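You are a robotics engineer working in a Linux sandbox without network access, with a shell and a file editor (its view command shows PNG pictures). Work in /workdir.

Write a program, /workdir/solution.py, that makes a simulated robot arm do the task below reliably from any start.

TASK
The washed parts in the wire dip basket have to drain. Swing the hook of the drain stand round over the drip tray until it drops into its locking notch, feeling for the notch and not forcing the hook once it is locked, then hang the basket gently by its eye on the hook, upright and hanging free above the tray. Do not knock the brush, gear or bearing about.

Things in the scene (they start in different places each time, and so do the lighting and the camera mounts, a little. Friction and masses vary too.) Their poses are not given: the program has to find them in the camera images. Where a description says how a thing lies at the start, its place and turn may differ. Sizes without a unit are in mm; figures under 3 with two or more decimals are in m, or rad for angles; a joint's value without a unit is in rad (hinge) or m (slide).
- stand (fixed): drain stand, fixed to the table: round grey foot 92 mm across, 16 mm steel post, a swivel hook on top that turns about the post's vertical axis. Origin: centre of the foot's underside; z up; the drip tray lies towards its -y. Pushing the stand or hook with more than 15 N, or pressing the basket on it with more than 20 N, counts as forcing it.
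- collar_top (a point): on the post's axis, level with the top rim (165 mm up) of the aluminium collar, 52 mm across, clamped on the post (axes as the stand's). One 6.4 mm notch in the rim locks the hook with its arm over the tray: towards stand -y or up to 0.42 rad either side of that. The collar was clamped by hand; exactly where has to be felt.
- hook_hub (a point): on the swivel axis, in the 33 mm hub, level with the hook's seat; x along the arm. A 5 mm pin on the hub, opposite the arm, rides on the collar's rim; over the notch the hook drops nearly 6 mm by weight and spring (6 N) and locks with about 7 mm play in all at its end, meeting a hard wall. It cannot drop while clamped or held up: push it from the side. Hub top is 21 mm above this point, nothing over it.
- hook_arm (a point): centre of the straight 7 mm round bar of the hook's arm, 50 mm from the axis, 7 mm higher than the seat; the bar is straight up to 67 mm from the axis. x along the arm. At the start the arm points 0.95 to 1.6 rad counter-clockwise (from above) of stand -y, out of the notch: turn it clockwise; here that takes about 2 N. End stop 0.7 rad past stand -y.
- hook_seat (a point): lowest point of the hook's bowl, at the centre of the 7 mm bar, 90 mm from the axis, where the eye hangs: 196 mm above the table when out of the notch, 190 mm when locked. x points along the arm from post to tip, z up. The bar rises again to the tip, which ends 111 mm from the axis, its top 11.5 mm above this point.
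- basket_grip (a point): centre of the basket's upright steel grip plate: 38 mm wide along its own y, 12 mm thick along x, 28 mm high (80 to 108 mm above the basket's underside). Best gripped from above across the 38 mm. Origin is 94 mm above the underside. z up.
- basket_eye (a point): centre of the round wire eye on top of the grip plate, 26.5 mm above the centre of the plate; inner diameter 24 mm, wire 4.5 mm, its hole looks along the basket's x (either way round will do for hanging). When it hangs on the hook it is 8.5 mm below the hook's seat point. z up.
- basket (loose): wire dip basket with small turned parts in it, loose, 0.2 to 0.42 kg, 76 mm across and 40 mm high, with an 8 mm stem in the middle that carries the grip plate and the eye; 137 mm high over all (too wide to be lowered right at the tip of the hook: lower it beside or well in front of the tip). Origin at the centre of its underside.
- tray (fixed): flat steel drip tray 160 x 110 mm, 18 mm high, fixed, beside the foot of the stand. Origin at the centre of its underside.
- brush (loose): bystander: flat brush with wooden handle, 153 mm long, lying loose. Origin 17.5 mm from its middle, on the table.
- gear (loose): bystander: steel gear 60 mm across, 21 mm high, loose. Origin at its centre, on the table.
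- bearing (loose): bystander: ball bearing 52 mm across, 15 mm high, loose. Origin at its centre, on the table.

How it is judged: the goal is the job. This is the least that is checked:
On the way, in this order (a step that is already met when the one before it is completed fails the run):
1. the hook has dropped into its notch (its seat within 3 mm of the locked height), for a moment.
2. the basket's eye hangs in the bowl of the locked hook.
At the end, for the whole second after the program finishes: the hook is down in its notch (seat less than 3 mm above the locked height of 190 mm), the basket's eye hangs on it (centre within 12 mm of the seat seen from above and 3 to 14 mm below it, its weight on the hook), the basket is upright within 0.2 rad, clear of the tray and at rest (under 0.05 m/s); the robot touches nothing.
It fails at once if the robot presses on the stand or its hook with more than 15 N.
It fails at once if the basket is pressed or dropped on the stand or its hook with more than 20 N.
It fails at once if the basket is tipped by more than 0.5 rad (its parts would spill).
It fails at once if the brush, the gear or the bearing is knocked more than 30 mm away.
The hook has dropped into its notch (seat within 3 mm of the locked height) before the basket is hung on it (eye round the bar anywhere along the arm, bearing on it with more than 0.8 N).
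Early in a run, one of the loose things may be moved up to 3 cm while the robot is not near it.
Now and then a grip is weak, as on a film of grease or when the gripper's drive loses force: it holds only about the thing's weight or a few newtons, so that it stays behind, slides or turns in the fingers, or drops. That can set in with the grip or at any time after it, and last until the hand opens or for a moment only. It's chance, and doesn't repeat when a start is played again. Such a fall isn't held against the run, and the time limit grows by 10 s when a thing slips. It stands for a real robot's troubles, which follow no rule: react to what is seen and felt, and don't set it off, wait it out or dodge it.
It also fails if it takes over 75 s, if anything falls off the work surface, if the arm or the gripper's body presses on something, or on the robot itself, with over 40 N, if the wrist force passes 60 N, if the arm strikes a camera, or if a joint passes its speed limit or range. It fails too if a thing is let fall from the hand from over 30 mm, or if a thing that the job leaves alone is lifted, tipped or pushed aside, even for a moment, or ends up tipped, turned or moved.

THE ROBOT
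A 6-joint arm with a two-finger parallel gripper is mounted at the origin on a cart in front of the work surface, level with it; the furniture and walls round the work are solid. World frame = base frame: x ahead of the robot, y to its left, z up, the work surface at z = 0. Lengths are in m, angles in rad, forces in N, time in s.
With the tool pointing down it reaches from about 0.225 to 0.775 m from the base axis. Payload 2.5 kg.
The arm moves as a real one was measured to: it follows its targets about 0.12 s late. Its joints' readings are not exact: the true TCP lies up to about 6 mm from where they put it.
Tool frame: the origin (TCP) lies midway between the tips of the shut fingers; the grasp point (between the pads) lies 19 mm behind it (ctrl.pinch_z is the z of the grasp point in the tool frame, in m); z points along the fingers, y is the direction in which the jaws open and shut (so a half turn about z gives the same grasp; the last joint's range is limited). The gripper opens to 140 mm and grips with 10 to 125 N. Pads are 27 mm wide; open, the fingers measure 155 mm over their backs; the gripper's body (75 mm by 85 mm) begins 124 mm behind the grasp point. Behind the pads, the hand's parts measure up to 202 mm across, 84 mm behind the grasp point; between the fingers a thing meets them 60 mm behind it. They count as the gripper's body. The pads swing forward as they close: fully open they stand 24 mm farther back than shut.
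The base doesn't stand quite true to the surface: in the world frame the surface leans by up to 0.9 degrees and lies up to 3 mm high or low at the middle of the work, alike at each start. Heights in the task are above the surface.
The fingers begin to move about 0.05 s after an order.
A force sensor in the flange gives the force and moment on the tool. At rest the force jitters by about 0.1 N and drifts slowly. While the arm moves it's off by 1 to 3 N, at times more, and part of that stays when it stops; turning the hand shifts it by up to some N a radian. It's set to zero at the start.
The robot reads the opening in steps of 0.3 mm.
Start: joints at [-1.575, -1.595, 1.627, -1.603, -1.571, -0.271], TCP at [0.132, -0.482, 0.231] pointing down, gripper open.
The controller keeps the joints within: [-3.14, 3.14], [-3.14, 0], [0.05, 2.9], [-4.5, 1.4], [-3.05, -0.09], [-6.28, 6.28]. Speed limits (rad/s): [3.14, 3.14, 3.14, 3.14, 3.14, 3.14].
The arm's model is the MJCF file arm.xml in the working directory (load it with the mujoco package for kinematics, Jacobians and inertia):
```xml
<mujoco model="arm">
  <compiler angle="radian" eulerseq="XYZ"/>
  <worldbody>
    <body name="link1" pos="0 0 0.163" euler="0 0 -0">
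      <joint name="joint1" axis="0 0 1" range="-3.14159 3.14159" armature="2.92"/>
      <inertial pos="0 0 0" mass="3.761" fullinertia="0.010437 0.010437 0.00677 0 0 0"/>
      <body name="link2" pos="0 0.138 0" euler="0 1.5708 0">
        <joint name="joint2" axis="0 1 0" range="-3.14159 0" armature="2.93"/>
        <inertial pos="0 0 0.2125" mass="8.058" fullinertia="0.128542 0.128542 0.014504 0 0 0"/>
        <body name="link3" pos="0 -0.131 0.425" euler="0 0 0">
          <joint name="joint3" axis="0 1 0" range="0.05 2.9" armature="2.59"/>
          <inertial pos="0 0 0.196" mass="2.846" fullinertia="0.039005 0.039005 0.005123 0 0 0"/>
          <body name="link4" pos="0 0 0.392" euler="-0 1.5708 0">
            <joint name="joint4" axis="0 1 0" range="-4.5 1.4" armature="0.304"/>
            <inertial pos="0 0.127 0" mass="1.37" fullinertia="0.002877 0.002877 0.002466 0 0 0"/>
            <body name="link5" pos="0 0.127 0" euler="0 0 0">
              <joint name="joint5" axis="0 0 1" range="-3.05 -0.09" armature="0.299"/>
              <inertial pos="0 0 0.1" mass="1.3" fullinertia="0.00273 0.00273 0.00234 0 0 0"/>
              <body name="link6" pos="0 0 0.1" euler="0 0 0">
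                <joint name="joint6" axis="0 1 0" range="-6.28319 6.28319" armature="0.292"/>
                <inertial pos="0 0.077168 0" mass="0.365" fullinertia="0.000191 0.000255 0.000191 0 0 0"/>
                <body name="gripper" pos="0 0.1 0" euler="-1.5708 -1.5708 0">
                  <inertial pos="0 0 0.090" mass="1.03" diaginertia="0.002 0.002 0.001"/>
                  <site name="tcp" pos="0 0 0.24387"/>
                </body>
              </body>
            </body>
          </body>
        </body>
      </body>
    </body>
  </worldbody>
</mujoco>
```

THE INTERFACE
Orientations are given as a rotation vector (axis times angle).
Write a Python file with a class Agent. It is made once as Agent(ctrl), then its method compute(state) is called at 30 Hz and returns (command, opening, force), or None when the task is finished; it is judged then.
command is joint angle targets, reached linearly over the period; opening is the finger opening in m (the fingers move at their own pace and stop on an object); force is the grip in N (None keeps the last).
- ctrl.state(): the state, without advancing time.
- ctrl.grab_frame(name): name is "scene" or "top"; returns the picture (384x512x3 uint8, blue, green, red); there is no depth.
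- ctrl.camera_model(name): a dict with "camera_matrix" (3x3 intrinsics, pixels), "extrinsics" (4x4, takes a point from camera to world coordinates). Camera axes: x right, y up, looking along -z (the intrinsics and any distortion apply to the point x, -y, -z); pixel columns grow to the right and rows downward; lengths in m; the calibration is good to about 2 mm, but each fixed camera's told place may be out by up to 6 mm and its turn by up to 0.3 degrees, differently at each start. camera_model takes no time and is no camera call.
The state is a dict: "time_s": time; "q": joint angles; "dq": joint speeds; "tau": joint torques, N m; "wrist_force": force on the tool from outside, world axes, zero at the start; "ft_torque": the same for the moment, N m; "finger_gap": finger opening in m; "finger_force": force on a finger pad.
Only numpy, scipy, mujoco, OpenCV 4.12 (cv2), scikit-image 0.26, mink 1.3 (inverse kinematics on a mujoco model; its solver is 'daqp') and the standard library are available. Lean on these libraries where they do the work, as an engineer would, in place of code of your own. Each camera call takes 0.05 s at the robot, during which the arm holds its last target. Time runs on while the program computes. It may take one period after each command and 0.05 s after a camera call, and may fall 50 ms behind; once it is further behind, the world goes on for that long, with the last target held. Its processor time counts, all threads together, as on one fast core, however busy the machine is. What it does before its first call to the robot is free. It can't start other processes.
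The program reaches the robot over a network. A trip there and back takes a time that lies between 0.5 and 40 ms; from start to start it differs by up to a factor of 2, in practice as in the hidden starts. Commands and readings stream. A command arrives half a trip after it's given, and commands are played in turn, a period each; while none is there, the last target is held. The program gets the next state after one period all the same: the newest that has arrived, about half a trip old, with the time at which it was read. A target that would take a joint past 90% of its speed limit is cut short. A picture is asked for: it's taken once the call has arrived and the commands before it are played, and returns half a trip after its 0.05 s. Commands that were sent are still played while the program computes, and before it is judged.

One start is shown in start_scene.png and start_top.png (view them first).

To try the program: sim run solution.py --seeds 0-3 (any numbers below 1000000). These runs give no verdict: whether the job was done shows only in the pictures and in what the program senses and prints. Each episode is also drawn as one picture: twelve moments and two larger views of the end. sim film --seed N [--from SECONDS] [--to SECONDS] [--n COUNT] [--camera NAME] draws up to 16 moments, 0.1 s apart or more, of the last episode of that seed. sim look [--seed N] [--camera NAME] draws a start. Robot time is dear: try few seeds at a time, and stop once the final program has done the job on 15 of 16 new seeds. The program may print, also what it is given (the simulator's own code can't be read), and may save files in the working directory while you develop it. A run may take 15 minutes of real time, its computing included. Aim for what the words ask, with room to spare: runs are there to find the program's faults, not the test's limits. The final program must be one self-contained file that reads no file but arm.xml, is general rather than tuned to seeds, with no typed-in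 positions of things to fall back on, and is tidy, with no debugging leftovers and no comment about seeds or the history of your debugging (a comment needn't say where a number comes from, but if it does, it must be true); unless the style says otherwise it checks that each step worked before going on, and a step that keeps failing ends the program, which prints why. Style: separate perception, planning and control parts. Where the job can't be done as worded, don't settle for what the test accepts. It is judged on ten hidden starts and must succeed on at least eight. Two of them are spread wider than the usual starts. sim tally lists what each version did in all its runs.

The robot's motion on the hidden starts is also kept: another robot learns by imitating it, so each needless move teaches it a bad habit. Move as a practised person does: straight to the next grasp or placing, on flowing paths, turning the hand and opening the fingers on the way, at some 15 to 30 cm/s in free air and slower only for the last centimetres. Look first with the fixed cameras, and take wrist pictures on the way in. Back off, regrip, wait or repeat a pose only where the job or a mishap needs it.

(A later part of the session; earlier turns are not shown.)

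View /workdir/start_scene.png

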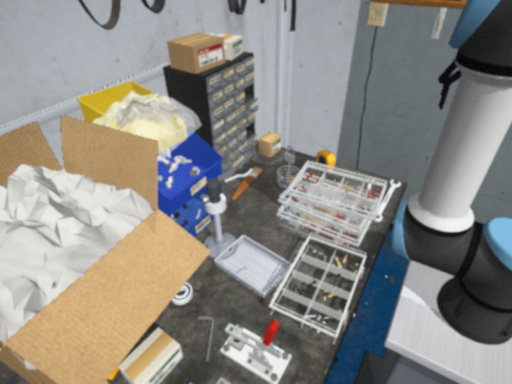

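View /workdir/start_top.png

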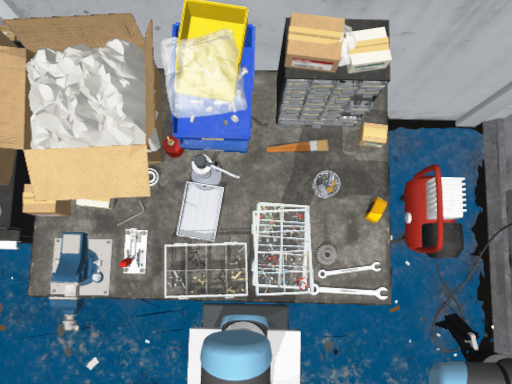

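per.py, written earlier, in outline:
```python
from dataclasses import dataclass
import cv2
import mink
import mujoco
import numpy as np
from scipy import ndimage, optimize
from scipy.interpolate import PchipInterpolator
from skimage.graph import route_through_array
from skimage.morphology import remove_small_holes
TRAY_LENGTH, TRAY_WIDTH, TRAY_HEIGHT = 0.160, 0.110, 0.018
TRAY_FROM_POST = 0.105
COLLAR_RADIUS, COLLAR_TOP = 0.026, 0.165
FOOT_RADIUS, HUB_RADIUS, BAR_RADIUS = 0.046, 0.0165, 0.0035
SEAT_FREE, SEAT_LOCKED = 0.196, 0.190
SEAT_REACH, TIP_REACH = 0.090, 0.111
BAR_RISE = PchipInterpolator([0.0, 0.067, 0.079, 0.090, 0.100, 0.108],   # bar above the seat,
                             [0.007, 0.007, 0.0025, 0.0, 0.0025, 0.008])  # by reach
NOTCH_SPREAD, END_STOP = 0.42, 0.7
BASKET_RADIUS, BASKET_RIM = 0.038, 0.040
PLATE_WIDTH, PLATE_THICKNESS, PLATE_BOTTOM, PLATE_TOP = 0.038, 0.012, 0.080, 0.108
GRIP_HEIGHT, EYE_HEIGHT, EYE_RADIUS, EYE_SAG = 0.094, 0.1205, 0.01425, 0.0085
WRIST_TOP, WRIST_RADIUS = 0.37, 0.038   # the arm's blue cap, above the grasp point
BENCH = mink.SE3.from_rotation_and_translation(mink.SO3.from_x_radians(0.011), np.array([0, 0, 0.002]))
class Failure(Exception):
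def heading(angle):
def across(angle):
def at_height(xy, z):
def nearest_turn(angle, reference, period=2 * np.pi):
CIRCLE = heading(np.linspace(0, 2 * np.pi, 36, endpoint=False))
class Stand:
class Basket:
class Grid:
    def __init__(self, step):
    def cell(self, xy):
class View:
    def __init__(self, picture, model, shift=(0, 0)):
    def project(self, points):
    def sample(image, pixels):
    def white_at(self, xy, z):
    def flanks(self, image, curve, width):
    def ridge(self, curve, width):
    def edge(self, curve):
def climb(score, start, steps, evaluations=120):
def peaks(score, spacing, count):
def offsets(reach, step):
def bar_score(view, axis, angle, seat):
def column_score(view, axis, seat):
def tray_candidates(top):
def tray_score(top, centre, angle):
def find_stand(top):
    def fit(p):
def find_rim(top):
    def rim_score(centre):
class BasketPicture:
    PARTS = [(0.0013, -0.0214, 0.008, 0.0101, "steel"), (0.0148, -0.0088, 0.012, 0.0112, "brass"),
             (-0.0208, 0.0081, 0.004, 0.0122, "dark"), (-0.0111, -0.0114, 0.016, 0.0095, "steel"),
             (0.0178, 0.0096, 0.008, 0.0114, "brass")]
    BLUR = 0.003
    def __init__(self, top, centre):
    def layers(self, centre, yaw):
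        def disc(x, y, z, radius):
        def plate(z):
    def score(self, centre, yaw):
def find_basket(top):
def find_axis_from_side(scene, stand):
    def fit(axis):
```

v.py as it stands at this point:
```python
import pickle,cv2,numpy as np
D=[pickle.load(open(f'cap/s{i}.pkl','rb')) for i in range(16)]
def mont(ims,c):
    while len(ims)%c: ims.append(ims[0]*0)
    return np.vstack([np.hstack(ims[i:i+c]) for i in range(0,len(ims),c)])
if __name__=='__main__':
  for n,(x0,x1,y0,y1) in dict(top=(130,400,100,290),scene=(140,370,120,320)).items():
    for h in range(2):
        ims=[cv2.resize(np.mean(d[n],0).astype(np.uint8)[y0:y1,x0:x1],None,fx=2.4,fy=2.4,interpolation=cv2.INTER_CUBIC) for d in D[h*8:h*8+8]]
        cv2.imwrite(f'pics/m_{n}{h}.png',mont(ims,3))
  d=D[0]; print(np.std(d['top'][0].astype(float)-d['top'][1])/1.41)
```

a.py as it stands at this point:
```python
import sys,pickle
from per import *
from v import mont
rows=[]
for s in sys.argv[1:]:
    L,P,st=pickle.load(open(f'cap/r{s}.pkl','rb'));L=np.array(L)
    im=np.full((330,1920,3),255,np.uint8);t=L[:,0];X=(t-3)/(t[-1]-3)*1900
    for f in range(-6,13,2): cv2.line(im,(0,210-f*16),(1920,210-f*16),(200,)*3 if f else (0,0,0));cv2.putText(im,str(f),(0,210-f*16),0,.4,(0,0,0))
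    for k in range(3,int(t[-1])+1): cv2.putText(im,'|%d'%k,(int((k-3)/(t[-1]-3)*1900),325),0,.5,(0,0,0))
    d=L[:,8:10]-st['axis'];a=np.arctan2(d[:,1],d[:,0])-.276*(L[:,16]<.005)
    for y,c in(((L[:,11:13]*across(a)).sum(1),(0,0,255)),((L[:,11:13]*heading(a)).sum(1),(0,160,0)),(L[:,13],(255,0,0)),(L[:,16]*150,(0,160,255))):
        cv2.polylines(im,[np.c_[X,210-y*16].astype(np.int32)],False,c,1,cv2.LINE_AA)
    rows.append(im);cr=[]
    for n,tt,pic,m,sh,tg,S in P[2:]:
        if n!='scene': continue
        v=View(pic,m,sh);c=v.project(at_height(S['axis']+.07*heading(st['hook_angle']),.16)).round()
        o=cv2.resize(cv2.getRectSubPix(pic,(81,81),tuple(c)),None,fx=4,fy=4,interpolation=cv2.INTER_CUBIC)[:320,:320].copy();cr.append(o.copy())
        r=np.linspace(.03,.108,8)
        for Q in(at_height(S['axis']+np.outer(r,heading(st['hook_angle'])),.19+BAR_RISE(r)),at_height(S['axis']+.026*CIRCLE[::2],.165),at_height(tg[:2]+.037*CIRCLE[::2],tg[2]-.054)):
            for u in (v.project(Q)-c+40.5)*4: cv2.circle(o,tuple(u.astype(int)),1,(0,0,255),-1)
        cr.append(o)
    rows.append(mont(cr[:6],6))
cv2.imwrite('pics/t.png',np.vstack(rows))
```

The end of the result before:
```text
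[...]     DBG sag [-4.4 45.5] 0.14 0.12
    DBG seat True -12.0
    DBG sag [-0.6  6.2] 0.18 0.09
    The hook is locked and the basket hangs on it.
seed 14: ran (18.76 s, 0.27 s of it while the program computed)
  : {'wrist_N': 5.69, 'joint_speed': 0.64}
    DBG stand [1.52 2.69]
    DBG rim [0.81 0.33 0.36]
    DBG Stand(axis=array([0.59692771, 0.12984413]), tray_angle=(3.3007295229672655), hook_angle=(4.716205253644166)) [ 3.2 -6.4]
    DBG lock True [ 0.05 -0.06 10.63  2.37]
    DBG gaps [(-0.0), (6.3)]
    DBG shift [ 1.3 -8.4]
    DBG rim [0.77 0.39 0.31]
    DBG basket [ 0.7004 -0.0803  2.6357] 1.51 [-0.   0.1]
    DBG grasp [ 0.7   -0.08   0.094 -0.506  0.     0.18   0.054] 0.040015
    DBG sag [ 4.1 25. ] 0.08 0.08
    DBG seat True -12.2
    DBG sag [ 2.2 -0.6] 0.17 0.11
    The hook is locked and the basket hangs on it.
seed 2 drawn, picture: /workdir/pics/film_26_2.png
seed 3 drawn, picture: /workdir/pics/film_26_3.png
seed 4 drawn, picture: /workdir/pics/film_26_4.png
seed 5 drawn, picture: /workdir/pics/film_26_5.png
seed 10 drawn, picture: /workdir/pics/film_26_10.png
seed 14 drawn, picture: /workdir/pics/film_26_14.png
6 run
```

```bash
cd /workdir; cat > b.py <<'E'
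import sys,pickle
from per import *
from v import mont
cr=[]
for s in sys.argv[1:]:
    L,P,st=pickle.load(open(f'cap/r{s}.pkl','rb'));Q=[p for p in P[2:] if p[0]=='scene']
    for k,(n,tt,pic,m,sh,tg,S) in enumerate([Q[0],Q[min(1,len(Q)-1)],Q[-1]]):
        v=View(pic,m,sh);c=v.project(at_height(S['axis']+.075*heading(st['hook_angle']),.135)).round()
        o=cv2.resize(cv2.getRectSubPix(pic,(109,109),tuple(c)),None,fx=3,fy=3,interpolation=cv2.INTER_CUBIC)
        r=np.linspace(.03,.108,5)
        W=[at_height(S['axis']+np.outer(r,heading(st['hook_angle'])),.19+BAR_RISE(r)),at_height(tg[:2]+.037*CIRCLE[::3],tg[2]-.054),at_height(S['axis']+.09*heading(st['hook_angle'])+.037*CIRCLE[::3],.101)][k]
        for u in (v.project(W)-c+54.5)*3: cv2.circle(o,tuple(u.astype(int)),1,(0,0,255),-1)
        cv2.putText(o,s,(3,18),0,.6,(0,255,0),2);cr.append(o)
cv2.imwrite('pics/t.png',mont(cr,6))
E
python3 a.py 2 14 5; cp pics/t.png pics/u.png; python3 b.py 0 1 2 3 4 5 10 14
```

View /workdir/pics/t.png

View /workdir/pics/u.png

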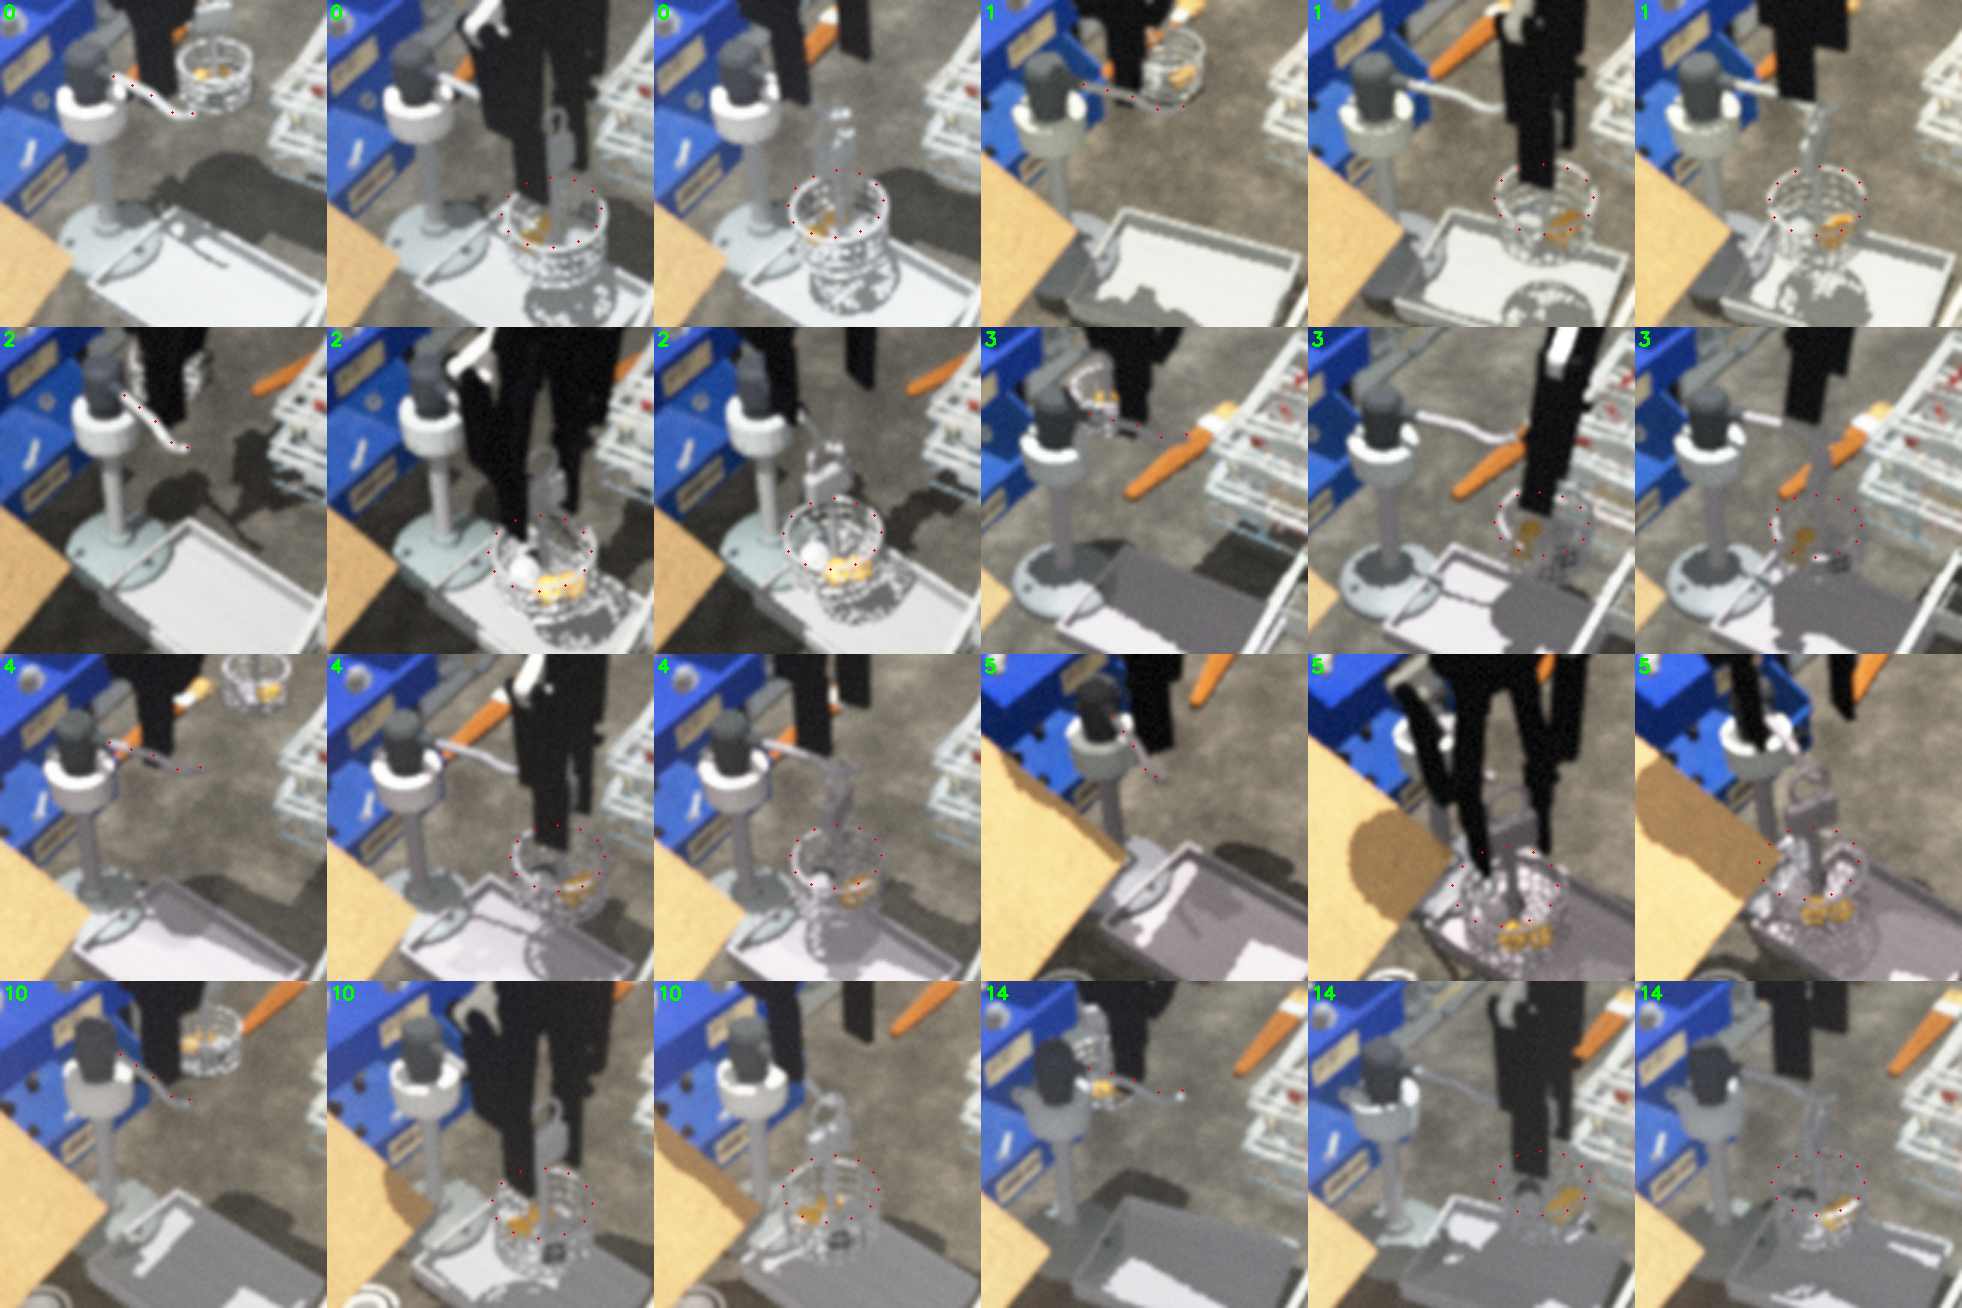

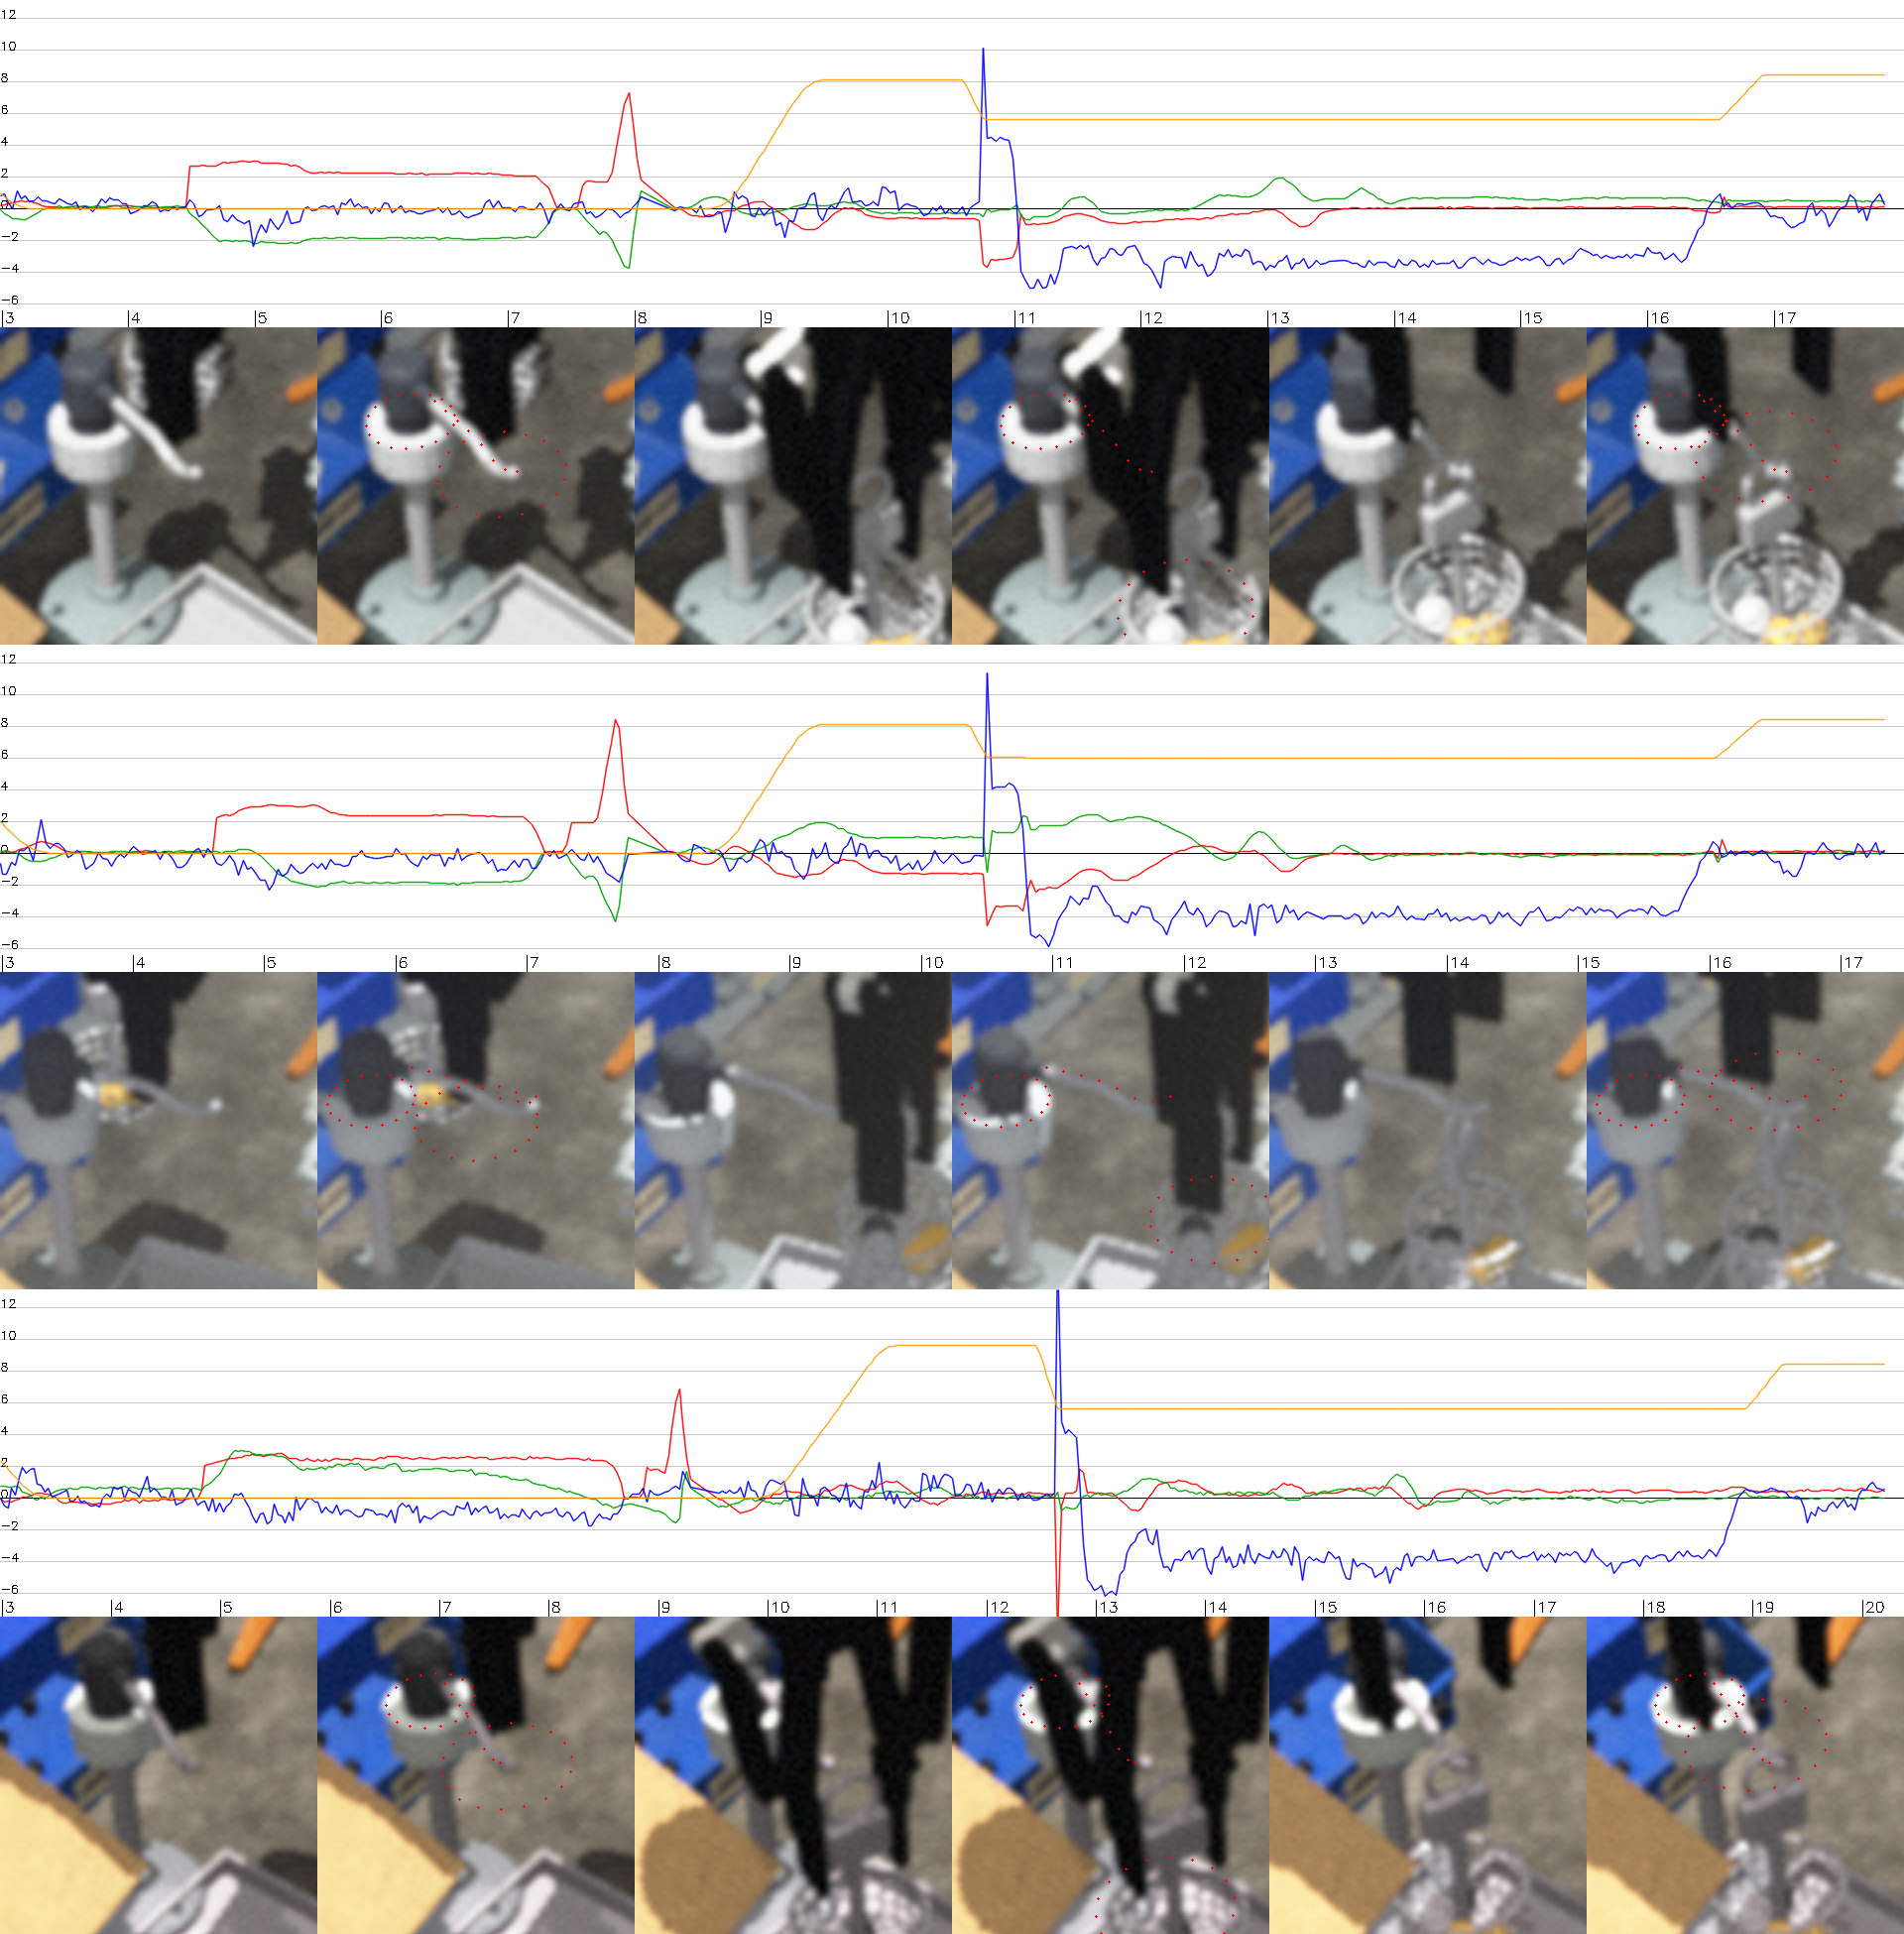

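```bash
cd /workdir; cat > t8.py <<'E'
import sys,pickle
from per import *
import per,io,contextlib
for s in sys.argv[1:]:
    L,P,st=pickle.load(open(f'cap/r{s}.pkl','rb'))
    n,tt,pic,m,sh,tg,S=[p for p in P if p[0]=='top'][1]
    v=View(pic,m,sh)
    with contextlib.redirect_stdout(io.StringIO()): b=find_basket(v)
    B,G,R=np.moveaxis(v.colour,2,0);cy=((G-R>0.12*G)&(G>0.72*B)&(B>G)).astype(np.float32)
    f=lambda c:(v.sample(cy,v.project(at_height(c[...,None,:]+.035*CIRCLE,tg[2]+.37)))-v.sample(cy,v.project(at_height(c[...,None,:]+.04*CIRCLE,tg[2]+.37)))).mean(-1)
    g=tg[:2]+offsets(.06,.002);lab,_=ndimage.label(ndimage.binary_opening(v.sample(cy,v.project(at_height(g,tg[2]+.37)))>.5,iterations=3));k=ndimage.binary_fill_holes(lab==lab[30,30])
    print(s,'cap',((g[k].mean(0)-tg[:2])*1e3).round(1),np.sqrt(k.sum()*4/np.pi).round(1))
    Q=[p for p in P[2:] if p[0]=='scene'];v0=View(P[1][2],P[1][3])
    L=np.array(L);gy=L[L[:,3].argmin(),4]
    for j,(n,tt,pic,m,sh,tg,S) in enumerate(Q[1:]):
        v=View(pic,m,sh);a=st['hook_angle'];yaw=b.yaw+tg[3]-gy
        eye=tg[:3]+[0,0,EYE_OVER_GRIP] if j==0 else at_height(st['axis']+.09*heading(a),.1815)
        T=np.stack(np.mgrid[-0.008:0.009:0.002, -0.008:0.065:0.001], -1).reshape(-1, 2)
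        c=eye[:2]+T[:,:1]*heading(a);z=eye[2]-T[:,1:]-EYE_HEIGHT
        rim=at_height(c[:,None]+.037*CIRCLE,z+.04)
        r1=v.ridge(rim,1.8)
        B,G,R=np.moveaxis(v.colour,2,0);v.white=4*np.clip(np.log((B+20)/(R+20)),-.25,.1);r2=v.ridge(rim,1.8)
        def yel(v):
            B,G,R=np.moveaxis(v.colour,2,0);return np.clip(((G-B)/(G+20)-.12)/.2,0,1)
        y=np.clip(yel(v)-cv2.dilate(yel(v0),np.ones((3,3))),0,1)
        pts=np.vstack([at_height(p[0]*heading(yaw)+p[1]*across(yaw)+rr*CIRCLE[::4],p[2]*.7) for p in BasketPicture.PARTS if p[4]=='brass' for rr in(.004,.008)])
        r3=v.sample(cv2.GaussianBlur(y,(0,0),1),v.project(at_height(c[:,None],z)+pts)).mean(-1)
        o=''
        for r in(r1,r2,r3,r1+r2+r3):
            k=r.argmax();o+='  | %5.0f %5.0f  %.2f %.2f'%(*T[k]*1e3,r[k],r[abs(T[:,1]-T[k,1])>.0055].max())
        print('   ',o)
E
python3 t8.py 0 1 2 3 4 5 10 14
```

```text
0 cap [-3.5 -2. ] 38.3
      |     4     0  0.35 0.15  |     2     0  0.19 0.09  |     4    -6  0.39 0.36  |     2     0  0.86 0.46
      |     2     3  0.42 0.17  |     4     3  0.17 0.09  |     2    -2  0.37 0.34  |     2     2  0.87 0.45
1 cap [-2.7 -5.3] 38.5
      |     2    -5  0.30 0.13  |     2    -4  0.25 0.16  |    -2    -8  0.55 0.50  |     2    -5  1.02 0.63
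      |     0     0  0.33 0.08  |     0     1  0.24 0.15  |    -2    -5  0.63 0.59  |     0     0  1.12 0.61
2 cap [-4.3 -2.5] 38.9
      |     4    -7  0.26 0.20  |     4    -7  0.19 0.13  |     4    -8  0.48 0.44  |     4    -7  0.93 0.65
      |     0     0  0.39 0.20  |    -2     1  0.16 0.13  |     4    -5  0.55 0.53  |     0    -1  1.08 0.82
3 cap [-2.2 -0.2] 38.6
      |     4    -6  0.13 0.09  |     4    -5  0.16 0.14  |     4    -8  0.47 0.35  |     4    -6  0.72 0.31
      |     4     0  0.18 0.08  |     2     0  0.20 0.10  |     4    -8  0.53 0.45  |     4    -1  0.77 0.52
4 cap [-2.9 -4.3] 38.0
      |     4    -4  0.29 0.13  |     2    -2  0.32 0.20  |     0    -6  0.35 0.31  |     2    -3  0.92 0.33
      |     2     2  0.31 0.12  |     2     2  0.33 0.15  |     0    -2  0.26 0.24  |     2     2  0.89 0.36
5 cap [-4.7 -6.7] 38.3
      |     8    -4  0.14 0.14  |    -4    51  0.09 0.09  |     8    -2  0.68 0.64  |     8    -3  0.85 0.74
      |    -6    53  0.12 0.11  |     8    62  0.12 0.09  |     8    -1  0.73 0.69  |     8    -1  0.90 0.81
10 cap [-3.5 -4.6] 38.4
      |    -4    45  0.14 0.13  |     0     3  0.21 0.08  |     0    -3  0.56 0.52  |     0     2  0.80 0.60
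      |     0     6  0.18 0.09  |     0     7  0.21 0.09  |    -2     2  0.52 0.49  |    -2     7  0.83 0.57
14 cap [-4.2 -0.3] 38.4
      |     4    25  0.08 0.08  |     4    -4  0.15 0.13  |    -4    -8  0.39 0.26  |     2    -4  0.41 0.21
      |     2    -1  0.17 0.12  |     2     0  0.25 0.12  |    -2    -8  0.31 0.26  |     2    -1  0.60 0.43
```

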